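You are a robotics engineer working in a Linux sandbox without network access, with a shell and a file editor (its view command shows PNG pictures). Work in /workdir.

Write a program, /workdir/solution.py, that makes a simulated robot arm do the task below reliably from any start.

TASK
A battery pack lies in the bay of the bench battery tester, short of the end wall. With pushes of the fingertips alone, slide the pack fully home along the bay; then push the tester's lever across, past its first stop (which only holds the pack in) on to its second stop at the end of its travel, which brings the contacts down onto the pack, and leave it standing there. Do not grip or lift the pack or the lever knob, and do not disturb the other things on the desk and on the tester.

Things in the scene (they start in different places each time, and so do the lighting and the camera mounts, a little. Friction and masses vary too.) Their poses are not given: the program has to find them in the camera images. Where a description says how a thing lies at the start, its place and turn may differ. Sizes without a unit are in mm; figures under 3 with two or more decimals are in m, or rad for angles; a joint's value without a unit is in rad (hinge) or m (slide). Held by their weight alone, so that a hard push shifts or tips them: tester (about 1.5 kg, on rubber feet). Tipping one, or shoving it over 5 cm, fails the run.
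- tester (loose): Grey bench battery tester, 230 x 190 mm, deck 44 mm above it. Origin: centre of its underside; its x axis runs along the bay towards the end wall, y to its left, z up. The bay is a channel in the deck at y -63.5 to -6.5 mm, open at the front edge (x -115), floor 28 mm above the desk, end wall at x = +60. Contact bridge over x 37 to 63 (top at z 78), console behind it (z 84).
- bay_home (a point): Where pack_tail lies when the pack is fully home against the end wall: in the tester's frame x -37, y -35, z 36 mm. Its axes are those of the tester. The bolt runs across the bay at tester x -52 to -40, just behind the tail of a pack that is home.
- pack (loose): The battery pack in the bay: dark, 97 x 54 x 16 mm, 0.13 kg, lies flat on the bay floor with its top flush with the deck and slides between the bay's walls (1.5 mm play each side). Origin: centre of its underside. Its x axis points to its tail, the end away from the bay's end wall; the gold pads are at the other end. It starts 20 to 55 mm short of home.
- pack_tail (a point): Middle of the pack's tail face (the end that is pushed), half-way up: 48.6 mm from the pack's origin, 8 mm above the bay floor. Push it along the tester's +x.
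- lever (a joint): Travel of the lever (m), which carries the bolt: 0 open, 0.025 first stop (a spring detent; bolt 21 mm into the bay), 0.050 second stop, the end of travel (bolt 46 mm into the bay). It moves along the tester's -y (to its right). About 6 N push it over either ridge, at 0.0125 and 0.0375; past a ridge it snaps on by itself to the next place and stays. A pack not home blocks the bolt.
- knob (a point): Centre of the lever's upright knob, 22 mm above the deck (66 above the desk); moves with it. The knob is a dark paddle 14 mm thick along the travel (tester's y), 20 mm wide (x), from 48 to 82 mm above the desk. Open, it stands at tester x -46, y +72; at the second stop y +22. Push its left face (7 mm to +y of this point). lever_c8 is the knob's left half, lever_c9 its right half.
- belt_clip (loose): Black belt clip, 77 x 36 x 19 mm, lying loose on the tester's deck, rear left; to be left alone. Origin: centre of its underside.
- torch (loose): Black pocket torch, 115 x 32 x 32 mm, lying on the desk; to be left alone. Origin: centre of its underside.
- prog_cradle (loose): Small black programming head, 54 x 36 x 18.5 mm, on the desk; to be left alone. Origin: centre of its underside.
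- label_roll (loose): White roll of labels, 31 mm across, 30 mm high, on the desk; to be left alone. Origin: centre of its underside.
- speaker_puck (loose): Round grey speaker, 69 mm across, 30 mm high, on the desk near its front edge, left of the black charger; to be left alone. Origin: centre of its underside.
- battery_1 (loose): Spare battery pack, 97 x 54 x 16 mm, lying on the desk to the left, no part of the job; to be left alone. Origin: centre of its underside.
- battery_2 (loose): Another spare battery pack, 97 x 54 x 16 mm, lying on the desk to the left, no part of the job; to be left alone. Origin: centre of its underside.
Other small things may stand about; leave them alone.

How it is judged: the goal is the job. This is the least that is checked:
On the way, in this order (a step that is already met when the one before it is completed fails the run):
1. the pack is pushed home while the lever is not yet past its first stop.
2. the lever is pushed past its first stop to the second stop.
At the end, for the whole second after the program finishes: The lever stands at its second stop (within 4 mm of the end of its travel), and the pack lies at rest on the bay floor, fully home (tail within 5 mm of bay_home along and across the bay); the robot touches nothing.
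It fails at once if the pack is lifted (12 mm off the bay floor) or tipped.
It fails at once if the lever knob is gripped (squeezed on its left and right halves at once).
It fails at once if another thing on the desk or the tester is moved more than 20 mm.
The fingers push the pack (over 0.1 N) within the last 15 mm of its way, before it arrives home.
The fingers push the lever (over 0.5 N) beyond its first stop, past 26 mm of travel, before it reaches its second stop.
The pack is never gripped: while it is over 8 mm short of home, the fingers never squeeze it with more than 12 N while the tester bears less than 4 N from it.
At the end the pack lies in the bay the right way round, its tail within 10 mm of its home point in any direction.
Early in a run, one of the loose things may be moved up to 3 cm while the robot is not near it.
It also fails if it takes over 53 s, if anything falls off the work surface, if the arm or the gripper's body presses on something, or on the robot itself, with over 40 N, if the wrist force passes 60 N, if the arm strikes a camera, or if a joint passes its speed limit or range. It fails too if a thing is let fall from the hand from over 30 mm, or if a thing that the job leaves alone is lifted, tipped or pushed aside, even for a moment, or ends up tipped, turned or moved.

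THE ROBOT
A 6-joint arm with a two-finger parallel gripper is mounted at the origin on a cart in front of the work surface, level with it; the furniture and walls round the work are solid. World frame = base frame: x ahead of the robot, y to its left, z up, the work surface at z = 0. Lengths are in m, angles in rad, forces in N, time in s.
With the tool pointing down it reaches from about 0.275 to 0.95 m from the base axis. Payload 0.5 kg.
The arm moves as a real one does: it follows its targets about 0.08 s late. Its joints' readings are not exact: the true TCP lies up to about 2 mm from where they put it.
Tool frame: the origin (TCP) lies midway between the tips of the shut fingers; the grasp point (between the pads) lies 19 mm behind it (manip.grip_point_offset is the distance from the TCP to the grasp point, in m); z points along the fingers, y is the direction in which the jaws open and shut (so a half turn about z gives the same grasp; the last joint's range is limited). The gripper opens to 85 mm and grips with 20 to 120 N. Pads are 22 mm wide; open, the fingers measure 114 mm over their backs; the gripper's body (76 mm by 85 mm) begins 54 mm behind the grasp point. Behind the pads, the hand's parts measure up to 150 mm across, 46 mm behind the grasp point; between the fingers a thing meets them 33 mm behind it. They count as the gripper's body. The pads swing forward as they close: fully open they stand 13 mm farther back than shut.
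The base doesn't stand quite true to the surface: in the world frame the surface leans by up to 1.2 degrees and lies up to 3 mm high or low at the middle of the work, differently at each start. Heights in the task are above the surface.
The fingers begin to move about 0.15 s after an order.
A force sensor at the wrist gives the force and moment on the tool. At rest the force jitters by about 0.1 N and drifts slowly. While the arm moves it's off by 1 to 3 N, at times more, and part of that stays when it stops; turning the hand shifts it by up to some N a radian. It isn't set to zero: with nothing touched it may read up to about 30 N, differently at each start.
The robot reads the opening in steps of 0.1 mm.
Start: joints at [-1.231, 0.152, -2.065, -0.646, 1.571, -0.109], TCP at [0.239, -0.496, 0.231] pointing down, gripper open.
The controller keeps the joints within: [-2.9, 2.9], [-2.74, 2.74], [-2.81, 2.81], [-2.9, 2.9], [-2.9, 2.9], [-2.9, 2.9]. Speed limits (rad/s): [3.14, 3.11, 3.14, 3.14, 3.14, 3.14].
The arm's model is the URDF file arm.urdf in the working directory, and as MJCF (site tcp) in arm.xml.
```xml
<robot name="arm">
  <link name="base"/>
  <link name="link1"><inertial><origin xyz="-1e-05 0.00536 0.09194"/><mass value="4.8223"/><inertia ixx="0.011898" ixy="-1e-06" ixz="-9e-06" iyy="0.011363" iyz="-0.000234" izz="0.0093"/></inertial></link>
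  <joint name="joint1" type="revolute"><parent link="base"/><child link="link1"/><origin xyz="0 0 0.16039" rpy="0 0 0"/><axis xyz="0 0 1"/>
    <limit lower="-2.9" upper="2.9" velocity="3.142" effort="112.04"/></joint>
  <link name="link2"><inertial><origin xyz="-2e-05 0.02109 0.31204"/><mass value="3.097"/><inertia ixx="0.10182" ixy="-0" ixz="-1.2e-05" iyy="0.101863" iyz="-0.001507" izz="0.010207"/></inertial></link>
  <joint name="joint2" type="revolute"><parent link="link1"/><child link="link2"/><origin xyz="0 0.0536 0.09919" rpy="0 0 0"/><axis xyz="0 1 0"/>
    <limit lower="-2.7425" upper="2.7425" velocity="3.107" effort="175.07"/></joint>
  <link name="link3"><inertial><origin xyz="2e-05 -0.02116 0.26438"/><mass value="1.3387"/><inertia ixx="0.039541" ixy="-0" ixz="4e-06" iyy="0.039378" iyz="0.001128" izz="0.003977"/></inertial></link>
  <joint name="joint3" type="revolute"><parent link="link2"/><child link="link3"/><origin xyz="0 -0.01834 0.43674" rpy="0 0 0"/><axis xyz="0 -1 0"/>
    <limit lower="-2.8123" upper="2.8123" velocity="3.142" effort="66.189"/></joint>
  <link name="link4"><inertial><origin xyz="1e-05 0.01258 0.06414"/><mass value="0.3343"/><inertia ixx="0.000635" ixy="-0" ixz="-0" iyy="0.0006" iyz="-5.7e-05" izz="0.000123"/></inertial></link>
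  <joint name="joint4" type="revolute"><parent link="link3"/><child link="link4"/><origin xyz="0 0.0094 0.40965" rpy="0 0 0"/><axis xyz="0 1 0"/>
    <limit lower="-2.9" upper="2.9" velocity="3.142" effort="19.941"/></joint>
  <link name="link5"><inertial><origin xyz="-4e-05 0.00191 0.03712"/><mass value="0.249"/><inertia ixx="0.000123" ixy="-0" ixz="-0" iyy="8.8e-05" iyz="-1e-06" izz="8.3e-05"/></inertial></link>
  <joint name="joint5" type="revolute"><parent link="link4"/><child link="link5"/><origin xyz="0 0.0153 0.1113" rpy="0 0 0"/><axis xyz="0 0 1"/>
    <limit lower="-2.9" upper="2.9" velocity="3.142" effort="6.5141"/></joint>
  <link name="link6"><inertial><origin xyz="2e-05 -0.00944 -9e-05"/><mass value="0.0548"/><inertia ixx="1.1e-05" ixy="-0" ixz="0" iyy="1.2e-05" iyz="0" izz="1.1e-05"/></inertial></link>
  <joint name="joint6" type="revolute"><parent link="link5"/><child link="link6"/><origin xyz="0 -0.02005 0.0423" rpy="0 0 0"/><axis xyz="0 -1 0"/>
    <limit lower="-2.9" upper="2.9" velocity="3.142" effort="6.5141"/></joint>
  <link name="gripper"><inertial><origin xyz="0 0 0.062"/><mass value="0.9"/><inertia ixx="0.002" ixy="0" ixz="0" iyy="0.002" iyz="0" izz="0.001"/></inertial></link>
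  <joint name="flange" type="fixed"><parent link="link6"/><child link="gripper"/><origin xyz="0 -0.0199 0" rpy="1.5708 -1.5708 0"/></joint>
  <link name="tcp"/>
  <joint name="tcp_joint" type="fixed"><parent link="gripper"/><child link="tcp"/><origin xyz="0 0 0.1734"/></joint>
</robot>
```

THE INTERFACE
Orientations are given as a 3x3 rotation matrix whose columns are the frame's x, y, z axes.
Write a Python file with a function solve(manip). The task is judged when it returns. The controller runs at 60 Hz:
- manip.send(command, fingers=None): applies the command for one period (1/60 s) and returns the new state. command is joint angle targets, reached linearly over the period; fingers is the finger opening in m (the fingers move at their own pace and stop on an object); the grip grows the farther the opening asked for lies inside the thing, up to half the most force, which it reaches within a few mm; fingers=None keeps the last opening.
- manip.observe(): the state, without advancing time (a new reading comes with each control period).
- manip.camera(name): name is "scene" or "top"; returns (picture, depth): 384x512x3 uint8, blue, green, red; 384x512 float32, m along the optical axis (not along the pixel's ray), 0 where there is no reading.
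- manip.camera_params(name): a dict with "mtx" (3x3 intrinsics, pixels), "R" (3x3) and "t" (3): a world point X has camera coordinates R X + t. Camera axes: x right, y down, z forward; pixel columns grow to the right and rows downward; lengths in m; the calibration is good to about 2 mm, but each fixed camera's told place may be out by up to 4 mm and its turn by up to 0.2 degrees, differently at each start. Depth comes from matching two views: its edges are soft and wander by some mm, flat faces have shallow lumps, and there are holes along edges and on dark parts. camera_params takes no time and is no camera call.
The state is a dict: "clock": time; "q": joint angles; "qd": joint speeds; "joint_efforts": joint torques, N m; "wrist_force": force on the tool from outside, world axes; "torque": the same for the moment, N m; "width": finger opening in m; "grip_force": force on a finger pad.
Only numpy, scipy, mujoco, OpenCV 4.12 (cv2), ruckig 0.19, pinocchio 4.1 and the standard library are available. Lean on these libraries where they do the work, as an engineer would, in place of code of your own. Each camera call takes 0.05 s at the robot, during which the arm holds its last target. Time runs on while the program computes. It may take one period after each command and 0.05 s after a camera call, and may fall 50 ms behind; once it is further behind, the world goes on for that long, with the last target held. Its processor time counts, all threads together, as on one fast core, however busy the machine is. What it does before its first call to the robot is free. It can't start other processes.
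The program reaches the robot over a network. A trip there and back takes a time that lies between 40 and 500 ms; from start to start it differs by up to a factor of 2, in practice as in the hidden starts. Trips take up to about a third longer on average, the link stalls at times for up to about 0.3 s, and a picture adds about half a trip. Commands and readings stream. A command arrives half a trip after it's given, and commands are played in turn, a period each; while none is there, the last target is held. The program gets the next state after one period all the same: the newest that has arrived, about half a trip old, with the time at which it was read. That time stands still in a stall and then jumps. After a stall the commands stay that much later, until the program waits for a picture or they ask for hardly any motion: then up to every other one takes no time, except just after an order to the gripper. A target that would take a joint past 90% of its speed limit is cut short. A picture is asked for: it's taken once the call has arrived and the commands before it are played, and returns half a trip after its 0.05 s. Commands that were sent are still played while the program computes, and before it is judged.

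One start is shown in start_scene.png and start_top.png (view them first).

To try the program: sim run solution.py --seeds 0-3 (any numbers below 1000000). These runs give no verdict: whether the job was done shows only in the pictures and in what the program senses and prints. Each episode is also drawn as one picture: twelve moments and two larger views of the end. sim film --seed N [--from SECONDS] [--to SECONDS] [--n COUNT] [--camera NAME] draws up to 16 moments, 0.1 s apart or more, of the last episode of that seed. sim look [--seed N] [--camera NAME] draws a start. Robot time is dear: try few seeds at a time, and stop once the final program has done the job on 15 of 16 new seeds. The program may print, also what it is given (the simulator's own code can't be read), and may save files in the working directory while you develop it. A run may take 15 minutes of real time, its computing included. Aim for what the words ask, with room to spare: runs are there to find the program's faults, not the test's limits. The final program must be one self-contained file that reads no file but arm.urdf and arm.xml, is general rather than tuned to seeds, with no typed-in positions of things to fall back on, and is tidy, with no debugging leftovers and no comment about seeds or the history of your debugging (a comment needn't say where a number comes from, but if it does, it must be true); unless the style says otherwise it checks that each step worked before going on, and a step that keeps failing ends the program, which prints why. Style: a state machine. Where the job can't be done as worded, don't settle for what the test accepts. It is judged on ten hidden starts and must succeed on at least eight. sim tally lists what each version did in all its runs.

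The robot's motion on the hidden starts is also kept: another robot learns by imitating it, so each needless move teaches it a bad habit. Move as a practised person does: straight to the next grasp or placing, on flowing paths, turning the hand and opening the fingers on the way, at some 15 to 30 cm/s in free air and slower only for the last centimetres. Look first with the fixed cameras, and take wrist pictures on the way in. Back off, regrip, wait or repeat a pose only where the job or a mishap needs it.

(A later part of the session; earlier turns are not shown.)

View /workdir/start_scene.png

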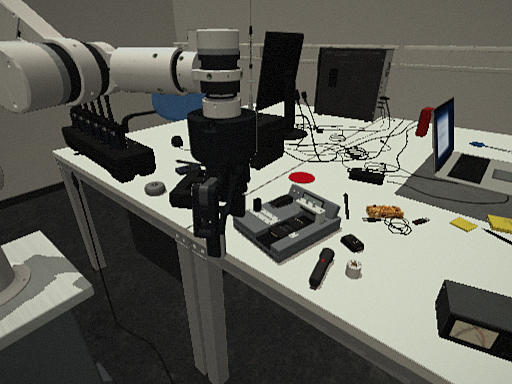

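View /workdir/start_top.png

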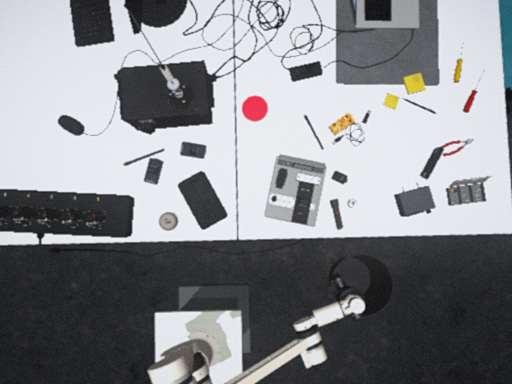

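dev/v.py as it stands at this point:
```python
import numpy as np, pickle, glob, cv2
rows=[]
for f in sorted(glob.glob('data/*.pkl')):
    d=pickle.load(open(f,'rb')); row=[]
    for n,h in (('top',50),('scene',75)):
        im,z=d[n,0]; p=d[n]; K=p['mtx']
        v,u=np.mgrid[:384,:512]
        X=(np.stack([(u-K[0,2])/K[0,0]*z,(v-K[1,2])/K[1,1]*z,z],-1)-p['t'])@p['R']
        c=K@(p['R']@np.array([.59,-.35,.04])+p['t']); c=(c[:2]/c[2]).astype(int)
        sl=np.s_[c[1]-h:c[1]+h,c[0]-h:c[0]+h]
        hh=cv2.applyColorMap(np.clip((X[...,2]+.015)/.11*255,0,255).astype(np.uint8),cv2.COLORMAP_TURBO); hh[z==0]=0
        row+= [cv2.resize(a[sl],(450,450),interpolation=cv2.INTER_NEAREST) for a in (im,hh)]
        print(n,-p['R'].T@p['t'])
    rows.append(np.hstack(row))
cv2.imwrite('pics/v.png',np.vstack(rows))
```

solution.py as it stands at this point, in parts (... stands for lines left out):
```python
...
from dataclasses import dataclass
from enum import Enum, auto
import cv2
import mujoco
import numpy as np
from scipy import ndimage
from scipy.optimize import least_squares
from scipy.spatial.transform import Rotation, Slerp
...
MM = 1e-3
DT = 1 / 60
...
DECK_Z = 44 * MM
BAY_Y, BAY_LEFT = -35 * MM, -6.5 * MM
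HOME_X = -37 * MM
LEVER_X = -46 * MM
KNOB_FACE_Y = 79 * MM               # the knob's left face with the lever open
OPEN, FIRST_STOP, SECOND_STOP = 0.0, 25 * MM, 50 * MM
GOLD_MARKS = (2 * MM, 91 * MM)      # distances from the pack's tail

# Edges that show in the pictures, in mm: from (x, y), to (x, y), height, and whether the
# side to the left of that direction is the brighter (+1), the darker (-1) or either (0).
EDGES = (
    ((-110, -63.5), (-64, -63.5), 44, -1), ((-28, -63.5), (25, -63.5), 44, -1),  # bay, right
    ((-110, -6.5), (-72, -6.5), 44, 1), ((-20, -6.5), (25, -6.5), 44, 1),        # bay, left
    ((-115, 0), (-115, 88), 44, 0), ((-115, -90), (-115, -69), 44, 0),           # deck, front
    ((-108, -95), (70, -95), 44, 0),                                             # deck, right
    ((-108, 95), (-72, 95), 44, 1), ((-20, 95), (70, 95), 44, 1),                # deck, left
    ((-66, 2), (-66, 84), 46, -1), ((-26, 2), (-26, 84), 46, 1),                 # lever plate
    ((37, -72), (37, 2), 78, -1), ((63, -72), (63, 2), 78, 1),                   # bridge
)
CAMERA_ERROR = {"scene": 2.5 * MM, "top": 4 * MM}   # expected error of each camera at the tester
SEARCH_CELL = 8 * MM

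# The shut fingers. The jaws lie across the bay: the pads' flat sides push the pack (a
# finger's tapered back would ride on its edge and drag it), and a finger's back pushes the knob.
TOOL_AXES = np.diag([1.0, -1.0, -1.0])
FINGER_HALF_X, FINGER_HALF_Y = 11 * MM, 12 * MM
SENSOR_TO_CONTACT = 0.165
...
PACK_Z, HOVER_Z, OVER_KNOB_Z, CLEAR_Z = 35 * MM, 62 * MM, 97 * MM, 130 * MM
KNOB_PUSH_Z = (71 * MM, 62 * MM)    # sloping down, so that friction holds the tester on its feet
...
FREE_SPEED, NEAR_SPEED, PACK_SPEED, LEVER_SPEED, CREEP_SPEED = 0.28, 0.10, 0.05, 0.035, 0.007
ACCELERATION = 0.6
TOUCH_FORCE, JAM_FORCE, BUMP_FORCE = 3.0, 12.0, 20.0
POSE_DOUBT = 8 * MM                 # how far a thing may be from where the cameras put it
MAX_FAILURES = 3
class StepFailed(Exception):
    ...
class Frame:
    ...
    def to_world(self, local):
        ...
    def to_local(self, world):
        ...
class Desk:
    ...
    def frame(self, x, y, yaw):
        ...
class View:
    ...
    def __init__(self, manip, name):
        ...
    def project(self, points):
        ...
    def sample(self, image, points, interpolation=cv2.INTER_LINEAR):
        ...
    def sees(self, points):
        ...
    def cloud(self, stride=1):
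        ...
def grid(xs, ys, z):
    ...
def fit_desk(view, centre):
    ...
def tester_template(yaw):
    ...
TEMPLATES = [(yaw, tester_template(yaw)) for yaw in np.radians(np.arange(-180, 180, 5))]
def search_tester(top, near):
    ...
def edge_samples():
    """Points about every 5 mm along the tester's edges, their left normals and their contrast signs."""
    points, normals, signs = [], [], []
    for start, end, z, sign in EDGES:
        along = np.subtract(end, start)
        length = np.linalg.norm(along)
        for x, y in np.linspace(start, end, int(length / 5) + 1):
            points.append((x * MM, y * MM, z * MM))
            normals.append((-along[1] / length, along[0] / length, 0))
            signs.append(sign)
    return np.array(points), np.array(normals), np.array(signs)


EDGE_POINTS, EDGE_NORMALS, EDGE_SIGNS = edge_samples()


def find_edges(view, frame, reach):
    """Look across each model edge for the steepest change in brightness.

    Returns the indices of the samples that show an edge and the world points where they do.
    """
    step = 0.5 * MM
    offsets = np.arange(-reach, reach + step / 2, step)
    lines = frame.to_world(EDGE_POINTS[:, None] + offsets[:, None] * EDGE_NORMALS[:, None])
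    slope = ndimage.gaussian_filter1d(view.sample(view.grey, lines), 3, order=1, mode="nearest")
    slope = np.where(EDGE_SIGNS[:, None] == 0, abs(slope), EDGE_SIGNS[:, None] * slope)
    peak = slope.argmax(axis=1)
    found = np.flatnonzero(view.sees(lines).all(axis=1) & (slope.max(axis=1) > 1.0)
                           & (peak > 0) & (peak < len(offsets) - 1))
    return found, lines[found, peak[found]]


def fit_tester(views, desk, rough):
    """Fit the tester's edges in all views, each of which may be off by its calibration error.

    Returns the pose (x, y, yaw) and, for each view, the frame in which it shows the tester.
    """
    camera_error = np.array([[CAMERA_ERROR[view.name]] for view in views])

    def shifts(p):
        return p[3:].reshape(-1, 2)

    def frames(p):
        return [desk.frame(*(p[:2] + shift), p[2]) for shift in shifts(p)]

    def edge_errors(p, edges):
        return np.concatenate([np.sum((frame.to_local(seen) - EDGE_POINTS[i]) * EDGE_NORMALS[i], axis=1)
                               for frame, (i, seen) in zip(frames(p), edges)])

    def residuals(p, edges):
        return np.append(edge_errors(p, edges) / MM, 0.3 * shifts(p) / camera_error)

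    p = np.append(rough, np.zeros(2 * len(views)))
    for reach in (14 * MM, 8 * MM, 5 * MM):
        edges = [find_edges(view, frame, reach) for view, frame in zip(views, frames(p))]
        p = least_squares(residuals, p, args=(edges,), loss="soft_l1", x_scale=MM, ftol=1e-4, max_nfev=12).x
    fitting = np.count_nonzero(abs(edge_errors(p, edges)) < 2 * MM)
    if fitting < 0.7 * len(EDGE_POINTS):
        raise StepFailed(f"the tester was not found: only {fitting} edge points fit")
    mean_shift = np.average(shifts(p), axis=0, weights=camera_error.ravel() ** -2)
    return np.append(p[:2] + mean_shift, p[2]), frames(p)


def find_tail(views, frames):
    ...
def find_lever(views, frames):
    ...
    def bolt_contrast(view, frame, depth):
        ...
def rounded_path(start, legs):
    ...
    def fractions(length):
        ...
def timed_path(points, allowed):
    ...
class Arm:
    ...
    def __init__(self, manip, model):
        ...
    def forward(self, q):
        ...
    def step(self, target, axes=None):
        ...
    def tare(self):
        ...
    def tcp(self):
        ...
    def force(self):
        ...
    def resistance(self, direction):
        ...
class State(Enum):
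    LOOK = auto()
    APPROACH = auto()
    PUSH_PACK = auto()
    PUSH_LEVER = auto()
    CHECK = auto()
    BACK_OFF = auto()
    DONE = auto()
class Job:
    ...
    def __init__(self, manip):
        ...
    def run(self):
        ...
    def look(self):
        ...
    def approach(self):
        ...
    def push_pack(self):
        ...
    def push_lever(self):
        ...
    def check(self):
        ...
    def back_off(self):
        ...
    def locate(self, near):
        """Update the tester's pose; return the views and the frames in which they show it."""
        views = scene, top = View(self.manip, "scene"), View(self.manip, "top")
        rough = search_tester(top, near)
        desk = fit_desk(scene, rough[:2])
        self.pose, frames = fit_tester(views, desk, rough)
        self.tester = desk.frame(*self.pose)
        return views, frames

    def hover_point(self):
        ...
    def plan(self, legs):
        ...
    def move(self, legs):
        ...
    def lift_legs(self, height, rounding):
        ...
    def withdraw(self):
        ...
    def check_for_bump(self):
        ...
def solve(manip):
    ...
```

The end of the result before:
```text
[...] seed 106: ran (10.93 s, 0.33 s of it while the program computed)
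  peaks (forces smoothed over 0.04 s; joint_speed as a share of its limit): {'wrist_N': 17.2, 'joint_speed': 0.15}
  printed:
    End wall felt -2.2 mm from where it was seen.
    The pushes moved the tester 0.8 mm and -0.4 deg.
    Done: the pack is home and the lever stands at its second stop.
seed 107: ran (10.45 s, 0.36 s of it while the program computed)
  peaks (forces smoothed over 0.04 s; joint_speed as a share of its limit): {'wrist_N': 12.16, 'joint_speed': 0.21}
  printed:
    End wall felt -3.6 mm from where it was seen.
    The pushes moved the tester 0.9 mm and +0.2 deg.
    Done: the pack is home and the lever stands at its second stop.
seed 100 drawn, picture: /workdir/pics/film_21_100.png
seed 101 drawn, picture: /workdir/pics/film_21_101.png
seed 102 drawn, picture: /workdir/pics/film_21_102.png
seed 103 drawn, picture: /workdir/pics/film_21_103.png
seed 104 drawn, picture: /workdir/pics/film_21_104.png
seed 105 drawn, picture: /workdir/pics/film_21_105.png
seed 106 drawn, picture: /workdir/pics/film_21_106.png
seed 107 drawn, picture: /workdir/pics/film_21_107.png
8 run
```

```bash
cd /workdir; sim run solution.py --seeds 108-115 | grep -v drawn; python - <<'E'
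import cv2,glob,numpy as np
fs=sorted([f for f in glob.glob('pics/film_*_1[01][0-9].png')],key=lambda f:f[-7:])
t=[cv2.resize((255*(cv2.imread(f)[840:1040,820:1100]/255)**.6).astype(np.uint8),(476,340),interpolation=cv2.INTER_CUBIC) for f in fs]
cv2.imwrite('pics/ends.png',np.vstack([np.hstack(t[i:i+4]) for i in range(0,16,4)]))
E
sim tally
```

View /workdir/pics/ends.png

View /workdir/pics/film_21_106.png

```text
seed 108: ran (10.89 s, 0.35 s of it while the program computed)
  peaks (forces smoothed over 0.04 s; joint_speed as a share of its limit): {'wrist_N': 12.08, 'joint_speed': 0.16}
  printed:
    End wall felt +0.2 mm from where it was seen.
    The pushes moved the tester 0.2 mm and -0.2 deg.
    Done: the pack is home and the lever stands at its second stop.
seed 109: ran (10.73 s, 0.23 s of it while the program computed)
  peaks (forces smoothed over 0.04 s; joint_speed as a share of its limit): {'wrist_N': 10.66, 'joint_speed': 0.15}
  printed:
    End wall felt +1.1 mm from where it was seen.
    The pushes moved the tester 0.1 mm and +0.1 deg.
    Done: the pack is home and the lever stands at its second stop.
seed 110: ran (11.19 s, 0.39 s of it while the program computed)
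  peaks (forces smoothed over 0.04 s; joint_speed as a share of its limit): {'wrist_N': 11.52, 'joint_speed': 0.18}
  printed:
    End wall felt -0.2 mm from where it was seen.
    The pushes moved the tester 0.4 mm and -0.0 deg.
    Done: the pack is home and the lever stands at its second stop.
seed 111: ran (10.18 s, 0.19 s of it while the program computed)
  peaks (forces smoothed over 0.04 s; joint_speed as a share of its limit): {'wrist_N': 14.82, 'joint_speed': 0.22}
  printed:
    End wall felt -1.0 mm from where it was seen.
    The pushes moved the tester 13.2 mm and -0.1 deg.
    Done: the pack is home and the lever stands at its second stop.
seed 112: ran (10.97 s, 0.36 s of it while the program computed)
  peaks (forces smoothed over 0.04 s; joint_speed as a share of its limit): {'wrist_N': 11.9, 'joint_speed': 0.15}
  printed:
    End wall felt -1.4 mm from where it was seen.
    The pushes moved the tester 0.2 mm and -0.0 deg.
    Done: the pack is home and the lever stands at its second stop.
seed 113: ran (10.65 s, 0.31 s of it while the program computed)
  peaks (forces smoothed over 0.04 s; joint_speed as a share of its limit): {'wrist_N': 11.5, 'joint_speed': 0.21}
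  printed:
    End wall felt -2.2 mm from where it was seen.
    The pushes moved the tester 0.3 mm and +0.1 deg.
    Done: the pack is home and the lever stands at its second stop.
seed 114: ran (11.06 s, 0.33 s of it while the program computed)
  peaks (forces smoothed over 0.04 s; joint_speed as a share of its limit): {'wrist_N': 11.95, 'joint_speed': 0.21}
  printed:
    End wall felt +0.6 mm from where it was seen.
    The pushes moved the tester 0.2 mm and -0.0 deg.
    Done: the pack is home and the lever stands at its second stop.
seed 115: ran (10.88 s, 0.33 s of it while the program computed)
  peaks (forces smoothed over 0.04 s; joint_speed as a share of its limit): {'wrist_N': 10.88, 'joint_speed': 0.24}
  printed:
    End wall felt +0.3 mm from where it was seen.
    The pushes moved the tester 0.4 mm and +0.0 deg.
    Done: the pack is home and the lever stands at its second stop.
8 run
version 1, dev/cap.py: 4 runs, on seeds 0-3; peak wrist force 0 N, highest fall 0 mm, largest shift of a thing to be left alone 0 mm
version 2, dev/x.py: 2 runs, on seeds 0-1; peak wrist force 21 N, highest fall 0 mm, largest shift of a thing to be left alone 34 mm
version 3, dev/x.py: 3 runs, on seeds 0-2; peak wrist force 15 N, highest fall 0 mm, largest shift of a thing to be left alone 0 mm
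version 4, dev/fa.py: 1 runs, on seeds 3; peak wrist force 11 N, highest fall 0 mm, largest shift of a thing to be left alone 0 mm
version 5, dev/fb.py: 1 runs, on seeds 4; peak wrist force 18 N, highest fall 0 mm, largest shift of a thing to be left alone 0 mm
version 6, dev/fc.py: 1 runs, on seeds 5; peak wrist force 12 N, highest fall 0 mm, largest shift of a thing to be left alone 0 mm
version 7, dev/fc.py: 1 runs, on seeds 5; peak wrist force 20 N, highest fall 0 mm, largest shift of a thing to be left alone 6 mm
version 8, solution.py as it stands: 16 runs, on seeds 100-115; peak wrist force 17 N, highest fall 0 mm, largest shift of a thing to be left alone 0 mm
```

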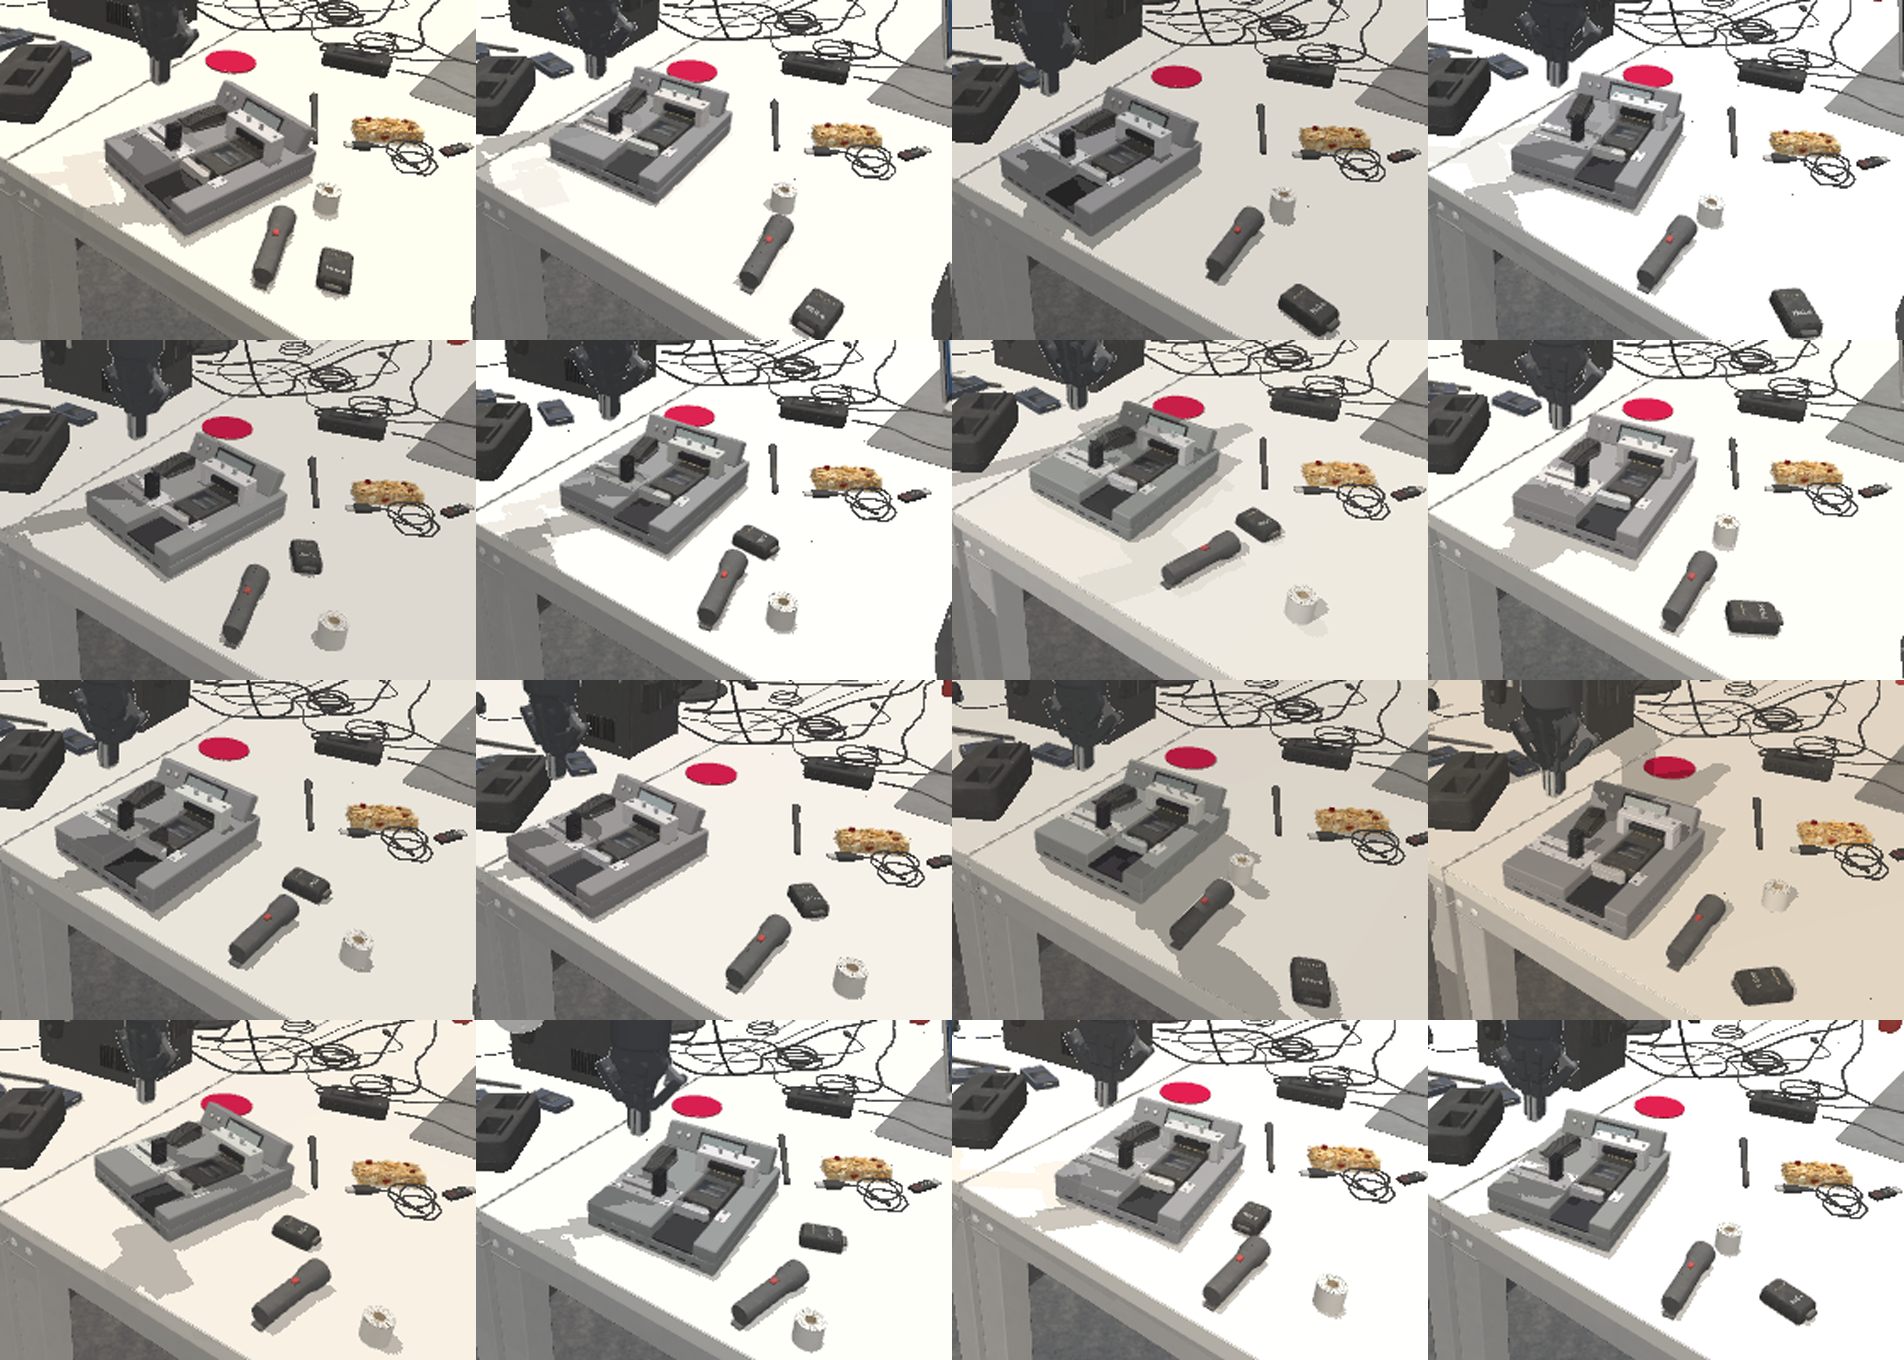

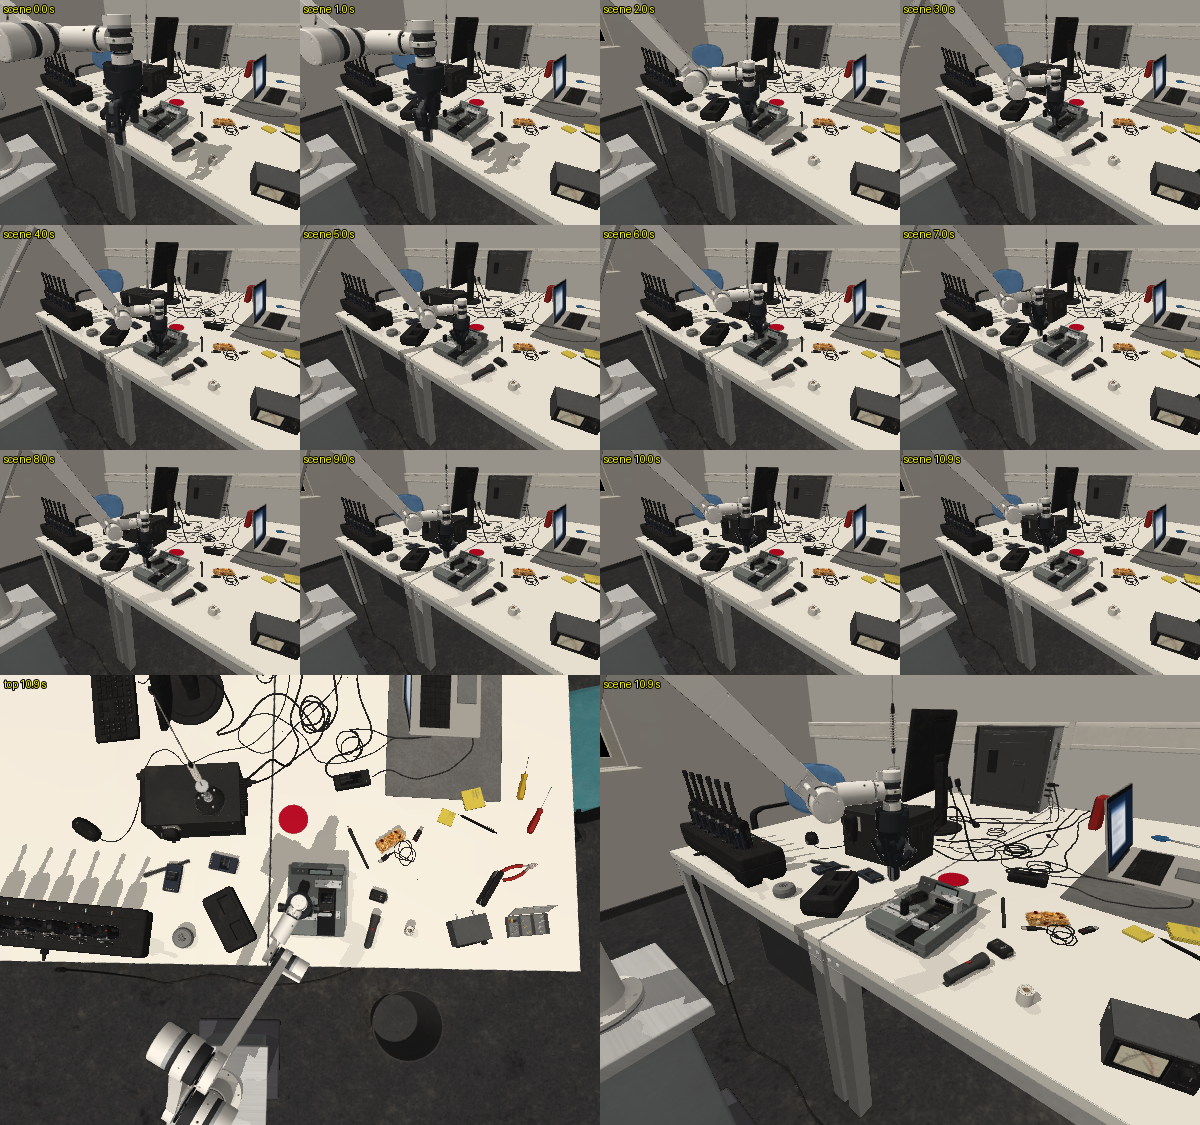

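```bash
cd /workdir; mv logs/* old; cat solution.py dev/logwrap.py > dev/x.py; sim run dev/x.py --seeds 111; python dev/m.py logs/*
cat > dev/o.py <<'E'
import sys,pickle
exec(open('solution.py').read())
np.set_printoptions(precision=1,suppress=True)
class M:
    def __init__(s,L): s.L=L; s.i=iter(L['pics'])
    def camera(s,n): return next(s.i)[1]
    def camera_params(s,n): return s.L['params'][n]
for f in sys.argv[1:]:
  L=pickle.load(open(f,'rb')); m=M(L); near=None; cols=[]; print(f)
  for k in range(len(L['pics'])//2):
    vs=[View(m,'scene'),View(m,'top')]; r=search_tester(vs[1],near); d=fit_desk(vs[0],r[:2]); near,fr=fit_tester(vs,d,r); col=[]; cnt=[]
    for v,F in zip(vs,fr):
        i,s=find_edges(v,F,.005); e=np.sum((F.to_local(s)-EDGE_POINTS[i])*EDGE_NORMALS[i],1); cnt.append(int((abs(e)<.002).sum()))
        G=grid(np.arange(140,-140,-.5)*MM,np.arange(120,-120,-.5)*MM,DECK_Z); im=(255*(v.sample(v.colour,F.to_world(G))/255)**.6).astype(np.uint8)
        for x,y,z in EDGE_POINTS*1e3:
            if z<50: cv2.circle(im,(int((120-y)*2),int((140-x)*2)),1,(0,0,255),-1)
        col.append(im)
    print('  ',r*1e3,near*1e3,(fr[1].origin-fr[0].origin)*1e3,'z %.1f'%(fr[0].origin[2]*1e3),cnt); cols.append(np.vstack(col))
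cv2.imwrite('pics/v.png',np.hstack(cols))
E
python dev/o.py logs/*
```

View /workdir/pics/v.png

```text
seed 111: ran (10.23 s, 0.23 s of it while the program computed)
  peaks (forces smoothed over 0.04 s; joint_speed as a share of its limit): {'wrist_N': 14.84, 'joint_speed': 0.22}
  printed:
    pose [ 554.8 -340.6   91.6] tail None xerr 0.0
    pose [ 555.7 -353.6   92.5] tail -65.0 xerr 0.0
    End wall felt -1.0 mm from where it was seen.
    pose [ 554.7 -340.5   90.8] tail -64.0 xerr -1.0
    The pushes moved the tester 13.1 mm and -0.1 deg.
    Done: the pack is home and the lever stands at its second stop.
    /workdir/logs/1799221357.668.pkl
seed 111 drawn, picture: /workdir/pics/film_30_111.png
1 run
logs/1799221357.668.pkl
    fit300 gold0.26/0.05 tail-65 bolt0.4/0.6 bolt0.8/1.0
    fit214 gold0.15/0.02 tail-64
    fit279 bolt4.1/4.6
    pack touch x -76.9 z 35.1 slide max 0.7 wall x -49.0 peak 11.7 minz 33.1 | knob y 104.7 peak 8.0 gaps [(10.6, 24.3)] free at 37.9 end 44.6 stalls [[218.0, 0.12, 0.9]]
logs/1799221357.668.pkl
   [ 558.  -342.    87.3] [ 554.8 -340.6   91.6] [-0.9 -3.6  0. ] z 1.2 [112, 187]
   [ 558.8 -344.6   87.3] [ 555.7 -353.6   92.5] [-2.7 14.5 -0.1] z 1.3 [62, 150]
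   [ 559.7 -341.6   87.3] [ 554.7 -340.5   90.8] [-1.  -3.8  0. ] z 0.9 [143, 137]
```

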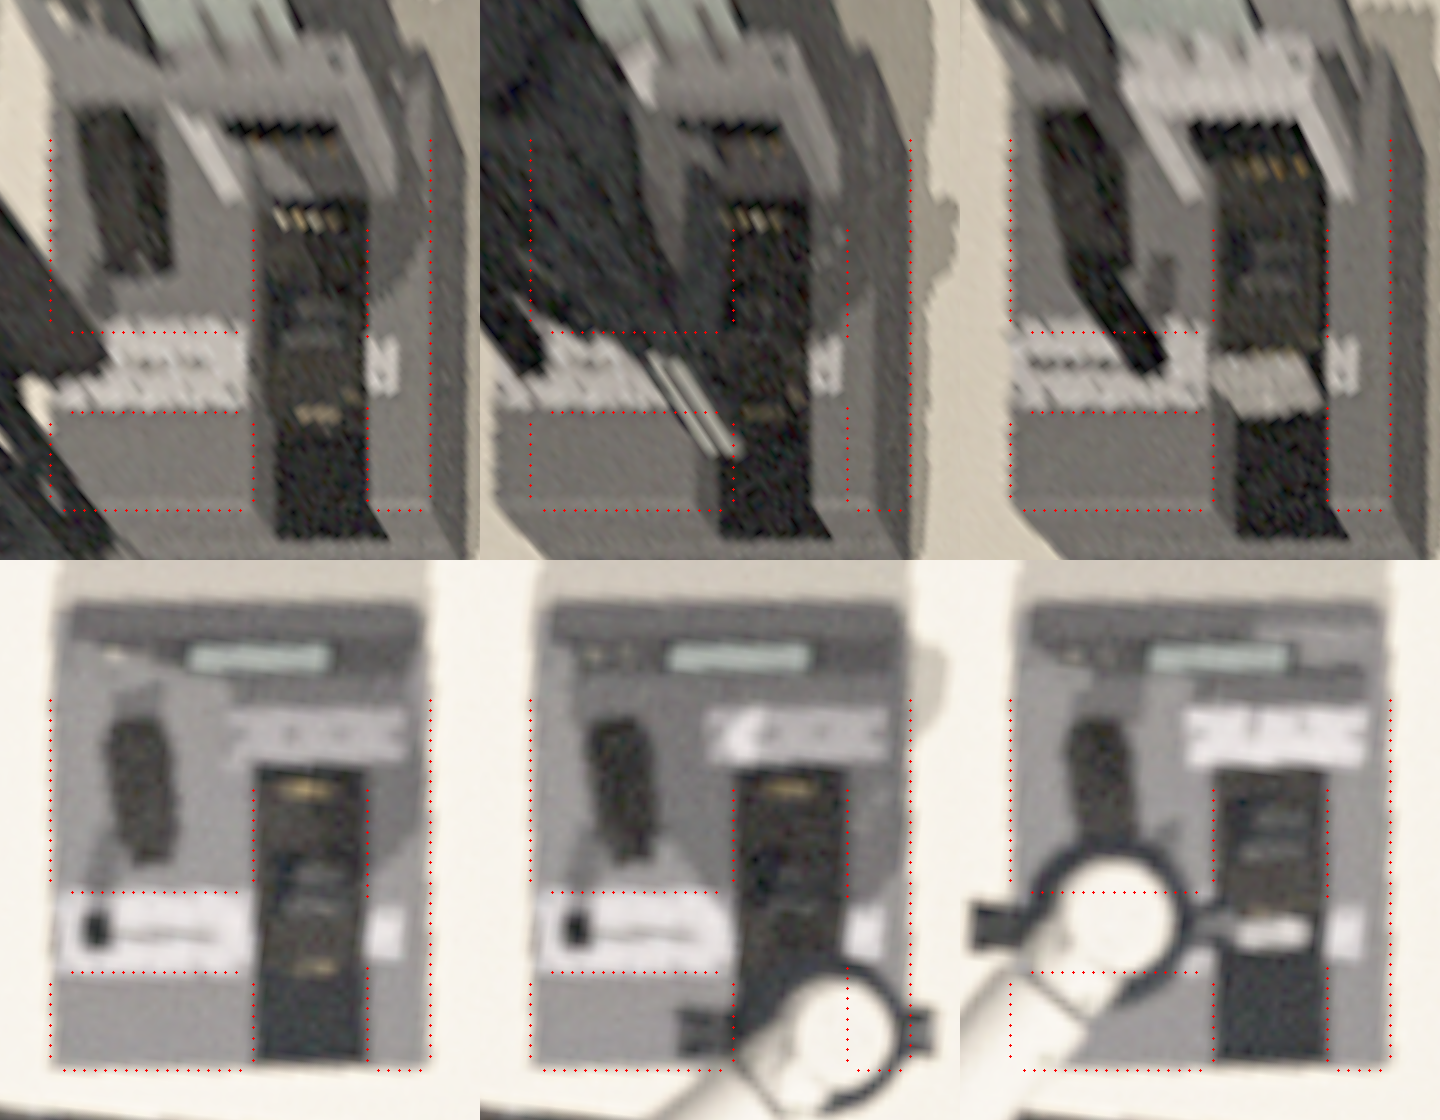

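```bash
cd /workdir; cp solution.py dev/prev.py; python - <<'E'
s=open('solution.py').read()
def r(a,b):
    global s
    assert s.count(a)==1,a; s=s.replace(a,b)
a=s.index("# Edges that show"); b=s.index("CAMERA_ERROR =")
s=s[:a]+'''# Edges that show in the pictures, in mm: from (x, y), to (x, y), height, and whether the side to
# the left of that direction is the brighter (+1) or the darker (-1) in the scene and the top view.
EDGES = (
    ((-110, -63.5), (-64, -63.5), 44, -1, -1), ((-28, -63.5), (25, -63.5), 44, -1, -1),  # bay, right
    ((-110, -6.5), (-72, -6.5), 44, 1, 1), ((-20, -6.5), (25, -6.5), 44, 1, 1),          # bay, left
    ((-115, 0), (-115, 88), 44, -1, 1), ((-115, -90), (-115, -69), 44, -1, 1),           # deck, front
    ((-108, -95), (70, -95), 44, 1, -1),                                                 # deck, right
    ((-108, 95), (-72, 95), 44, 1, 1), ((-20, 95), (70, 95), 44, 1, 1),                  # deck, left
    ((-66, 2), (-66, 84), 46, -1, -1), ((-26, 2), (-26, 84), 46, 1, 1),                  # lever plate
    ((37, -72), (37, 2), 78, -1, -1), ((63, -72), (63, 2), 78, 1, 1),                    # bridge
)
MIN_EDGE_SLOPE = 1.0                # grey levels per half millimetre
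'''+s[b:]
r("their left normals and their contrast signs.","their left normals and each view's signs.")
r("for start, end, z, sign in EDGES","for start, end, z, *sign in EDGES")
r("np.array(normals), np.array(signs)",'np.array(normals), dict(zip(("scene", "top"), np.transpose(signs)))')
a=s.index("def find_edges"); b=s.index("def fit_tester")
s=s[:a]+'''def edge_profiles(view, frame, reach):
    """Scan across each edge sample: the offsets, the world points, and the rise in brightness.

    The rise is positive where it has the edge's own sign, and zero on lines that are hidden.
    """
    offsets = np.arange(-reach, reach + MM / 4, MM / 2)
    lines = frame.to_world(EDGE_POINTS[:, None] + offsets[:, None] * EDGE_NORMALS[:, None])
    slope = ndimage.gaussian_filter1d(view.sample(view.grey, lines), 3, order=1, mode="nearest")
    return offsets, lines, slope * (EDGE_SIGNS[view.name] * view.sees(lines).all(axis=1))[:, None]


def find_edges(view, frame, reach):
    """Indices of the samples that show an edge within reach, and the world points where they do."""
    offsets, lines, slope = edge_profiles(view, frame, reach)
    peak = slope.argmax(axis=1)
    found = np.flatnonzero((slope.max(axis=1) > MIN_EDGE_SLOPE) & (peak > 0) & (peak < len(offsets) - 1))
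    return found, lines[found, peak[found]]


def vote_shift(view, frame):
    """The world (x, y) shift of the frame that most of the edges in a view agree on."""
    offsets, _, slope = edge_profiles(view, frame, 15 * MM)
    support = np.maximum(slope, 0) / np.maximum(slope.max(axis=1, keepdims=True), 2 * MIN_EDGE_SLOPE)
    shift = np.zeros(3)
    for normal in np.unique(EDGE_NORMALS, axis=0):
        shift += normal * offsets[support[EDGE_NORMALS @ normal > 0.5].sum(axis=0).argmax()]
    return (frame.axes @ shift)[:2]


'''+s[b:]
r('''    p = np.append(rough, np.zeros(2 * len(views)))
    for reach in (14 * MM, 8 * MM, 5 * MM):
''','''    p = np.append(rough, np.zeros(2 * len(views)))
    for reach in (7 * MM, 5 * MM):
        p[3:] += np.concatenate([vote_shift(view, frame) for view, frame in zip(views, frames(p))])
''')
open('solution.py','w').write(s)
E
cat > dev/s.py <<'E'
import sys,pickle,glob,copy
exec(open(sys.argv[1]).read())
np.set_printoptions(precision=1,suppress=True,linewidth=200)
rng=np.random.default_rng(0)
class M:
    def __init__(s,L): s.L=L; s.i=iter(L['pics'])
    def camera(s,n): return next(s.i)[1]
    def camera_params(s,n): return s.L['params'][n]
bad=tot=0
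for f in sorted(glob.glob('old/*')+glob.glob('logs/*')):
  L=pickle.load(open(f,'rb')); m=M(L); near=None; out=[]
  for k in range(len(L['pics'])//2):
    vs=[View(m,'scene'),View(m,'top')]; r=search_tester(vs[1],near); d=fit_desk(vs[0],r[:2]); near,fr=fit_tester(vs,d,r); errs=[]
    for j in range(12):
        v=copy.copy(vs[0]); dx=np.append(rng.uniform(-5,5,2)*MM,0); v.t=v.t-v.R@dx
        try: p,f2=fit_tester([v,vs[1]],d,r+rng.uniform(-1,1,3)*(.003,.003,.025)); errs.append(max(np.linalg.norm(f2[0].origin-dx-fr[0].origin),np.linalg.norm(f2[1].origin-fr[1].origin))*1e3)
        except StepFailed: errs.append(99)
    bad+=sum(e>2.5 for e in errs); tot+=12
    out.append('%s %s w%.1f'%(near*1e3,(fr[1].origin-fr[0].origin)[:2]*1e3,max(errs)))
  print(*out[:3],sep=' | ')
print(bad,tot)
E
python dev/s.py dev/prev.py; python dev/s.py solution.py
```

```text
[ 554.8 -340.6   91.6] [-0.9 -3.6] w12.4 | [ 555.7 -353.6   92.5] [-2.7 14.5] w17.8 | [ 554.7 -340.5   90.8] [-1.  -3.8] w0.1
[ 612.5 -274.7  271.3] [-5.3  7.3] w0.3 | [ 612.8 -274.5  270.7] [-5.6  7.5] w13.2 | [ 612.4 -274.7  275.4] [-5.8  6.8] w0.2
[ 574.3 -353.2 -292.5] [2.2 1.4] w0.1 | [ 574.3 -353.6 -292.9] [2.3 1.7] w0.2 | [ 572.2 -386.1 -188.3] [2.1 2. ] w0.1
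[ 574.3 -353.2 -292.5] [2.2 1.4] w0.1 | [ 574.4 -353.4 -293.4] [2.1 1.6] w0.1 | [ 574.2 -353.1 -289.1] [1.8 1.3] w0.2
[ 612.5 -274.7  271.3] [-5.3  7.3] w0.7 | [ 613.1 -274.3  272.5] [-5.9  7.4] w0.2 | [ 612.4 -274.7  275.8] [-5.8  7.1] w0.2
[ 624.6 -343.3 -247.5] [ 5.5 -2.4] w0.2 | [ 624.6 -343.2 -243.2] [ 5.8 -2.7] w22.7 | [ 624.3 -343.5 -248.8] [ 5.9 -1.5] w24.8
[ 609.9 -378.9   51. ] [ 0.8 -3.9] w0.2 | [ 610.4 -378.6   54.6] [ 0.3 -4.1] w21.0 | [ 609.8 -378.8   54.4] [ 0.5 -4. ] w0.2
[ 595.8 -382.8 -252.5] [-5.6  0.9] w0.2 | [ 595.6 -382.7 -250.7] [-5.   0.8] w0.2 | [ 595.5 -382.8 -250.8] [-5.6  1. ] w0.1
[ 552.6 -320.2 -125.7] [-3.6  0.1] w0.1 | [ 552.1 -320.4 -126. ] [-2.8  0.7] w0.1 | [ 552.1 -320.3 -122.3] [-3.7 -0. ] w0.1
[ 552.6 -320.2 -125.7] [-3.6  0.1] w0.1 | [ 552.1 -320.4 -126.1] [-3.   0.7] w0.2 | [ 553.4 -325.8 -115.3] [-3.8 -0.1] w0.1
18 408
[ 554.7 -340.7   91.3] [-0.9 -3.5] w0.1 | [ 554.4 -340.8   90. ] [-0.9 -3.2] w0.1 | [ 554.7 -340.5   90.4] [-1.  -3.8] w0.1
[ 612.5 -274.7  271.6] [-5.2  7.4] w0.2 | [ 612.7 -274.5  270.8] [-5.4  7.5] w0.2 | [ 612.6 -274.6  276.1] [-5.9  6.8] w0.2
[ 574.3 -353.2 -292.9] [2.2 1.4] w0.1 | [ 574.3 -353.7 -293.5] [2.2 1.8] w0.2 | [ 572.2 -386.1 -188.4] [2.1 2. ] w0.1
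[ 574.3 -353.2 -292.9] [2.2 1.4] w0.2 | [ 574.4 -353.5 -293.9] [2.  1.6] w0.2 | [ 574.3 -353.1 -289.6] [1.7 1.3] w0.2
[ 612.5 -274.7  271.6] [-5.2  7.4] w0.2 | [ 613.  -274.4  272.2] [-5.7  7.5] w0.2 | [ 612.3 -274.8  276. ] [-5.7  7.1] w0.3
[ 624.6 -343.3 -247.7] [ 5.5 -2.4] w0.2 | [ 624.6 -343.2 -245.4] [ 5.8 -2.7] w24.7 | [ 624.3 -343.7 -248.7] [ 6.  -1.4] w24.8
[ 609.9 -379.    50.3] [ 0.8 -3.8] w0.3 | [ 610.4 -378.6   53.9] [ 0.2 -4.1] w0.2 | [ 609.8 -378.9   54. ] [ 0.4 -3.9] w0.2
[ 595.7 -382.8 -252.2] [-5.5  0.9] w0.1 | [ 595.6 -382.8 -251.3] [-5.1  0.9] w0.1 | [ 595.5 -382.8 -251. ] [-5.7  1. ] w0.1
[ 552.5 -320.2 -125.8] [-3.5  0.1] w0.1 | [ 552.2 -320.4 -126.9] [-2.9  0.8] w0.2 | [ 552.1 -320.3 -123.5] [-3.7  0. ] w0.2
[ 552.5 -320.2 -125.8] [-3.5  0.1] w0.1 | [ 552.2 -320.4 -126.7] [-3.   0.7] w0.1 | [ 553.4 -325.8 -115.8] [-3.8 -0.1] w0.2
3 408
```

```bash
cd /workdir; python - <<'E'
s=open('solution.py').read()
def r(a,b):
    global s
    assert s.count(a)==1,a; s=s.replace(a,b)
r('''        self.pose, frames = fit_tester''','''        rough[:2] += vote_shift(top, desk.frame(*rough))
        self.pose, frames = fit_tester''')
open('solution.py','w').write(s)
t=open('dev/s.py').read()
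t=t.replace("        try: p,f2=fit_tester([v,vs[1]],d,r+rng.uniform(-1,1,3)*(.003,.003,.025))","        r2=r+rng.uniform(-1,1,3)*(.003,.003,.025); r2[:2]+=vote_shift(vs[1],d.frame(*r2))\n        try: p,f2=fit_tester([v,vs[1]],d,r2)").replace("range(12)","range(30)").replace("tot+=12","tot+=30")
open('dev/s.py','w').write(t)
E
python dev/s.py solution.py; python dev/m.py logs/* old/1799220668* old/1799220671* | grep fit
```

```text
[ 554.7 -340.7   91.3] [-0.9 -3.5] w0.1 | [ 554.4 -340.8   90. ] [-0.9 -3.2] w0.2 | [ 554.7 -340.5   90.4] [-1.  -3.8] w0.1
[ 612.5 -274.7  271.6] [-5.2  7.4] w0.2 | [ 612.7 -274.5  270.8] [-5.4  7.5] w0.2 | [ 612.6 -274.6  276.1] [-5.9  6.8] w0.3
[ 574.3 -353.2 -292.9] [2.2 1.4] w0.1 | [ 574.3 -353.7 -293.5] [2.2 1.8] w0.2 | [ 572.2 -386.1 -188.4] [2.1 2. ] w0.2
[ 574.3 -353.2 -292.9] [2.2 1.4] w0.1 | [ 574.4 -353.5 -293.9] [2.  1.6] w0.2 | [ 574.3 -353.1 -289.6] [1.7 1.3] w0.2
[ 612.5 -274.7  271.6] [-5.2  7.4] w0.2 | [ 613.  -274.4  272.2] [-5.7  7.5] w0.2 | [ 612.3 -274.8  276. ] [-5.7  7.1] w0.3
[ 624.6 -343.3 -247.7] [ 5.5 -2.4] w0.2 | [ 624.6 -343.2 -245.4] [ 5.8 -2.7] w0.2 | [ 624.3 -343.7 -248.7] [ 6.  -1.4] w0.2
[ 609.9 -379.    50.3] [ 0.8 -3.8] w0.2 | [ 610.4 -378.6   53.9] [ 0.2 -4.1] w0.4 | [ 609.8 -378.9   54. ] [ 0.4 -3.9] w0.2
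[ 595.7 -382.8 -252.2] [-5.5  0.9] w0.2 | [ 595.6 -382.8 -251.3] [-5.1  0.9] w0.2 | [ 595.5 -382.8 -251. ] [-5.7  1. ] w0.2
[ 552.5 -320.2 -125.8] [-3.5  0.1] w0.2 | [ 552.2 -320.4 -126.9] [-2.9  0.8] w0.2 | [ 552.1 -320.3 -123.5] [-3.7  0. ] w0.2
[ 552.5 -320.2 -125.8] [-3.5  0.1] w0.2 | [ 552.2 -320.4 -126.7] [-3.   0.7] w0.1 | [ 553.4 -325.8 -115.8] [-3.8 -0.1] w0.2
0 1020
    fit301 gold0.26/0.05 tail-65 bolt0.4/0.6 bolt0.8/1.0
    fit242 gold0.18/0.03 tail-65
    fit278 bolt4.1/4.6
    fit340 gold0.26/0.02 tail-64 bolt0.7/0.8 bolt0.8/0.9
    fit249 gold0.19/0.01 tail-64
    fit257 bolt3.3/5.3
    fit272 gold0.24/0.05 tail-81 bolt1.0/1.1 bolt0.8/0.7
    fit208 gold0.13/0.05 tail-83
    fit270 bolt2.7/4.7
    fit322 gold0.29/0.06 tail-72 bolt1.1/0.9 bolt1.4/1.0
    fit231 gold0.24/0.04 tail-72
    fit233 bolt2.0/2.7
```

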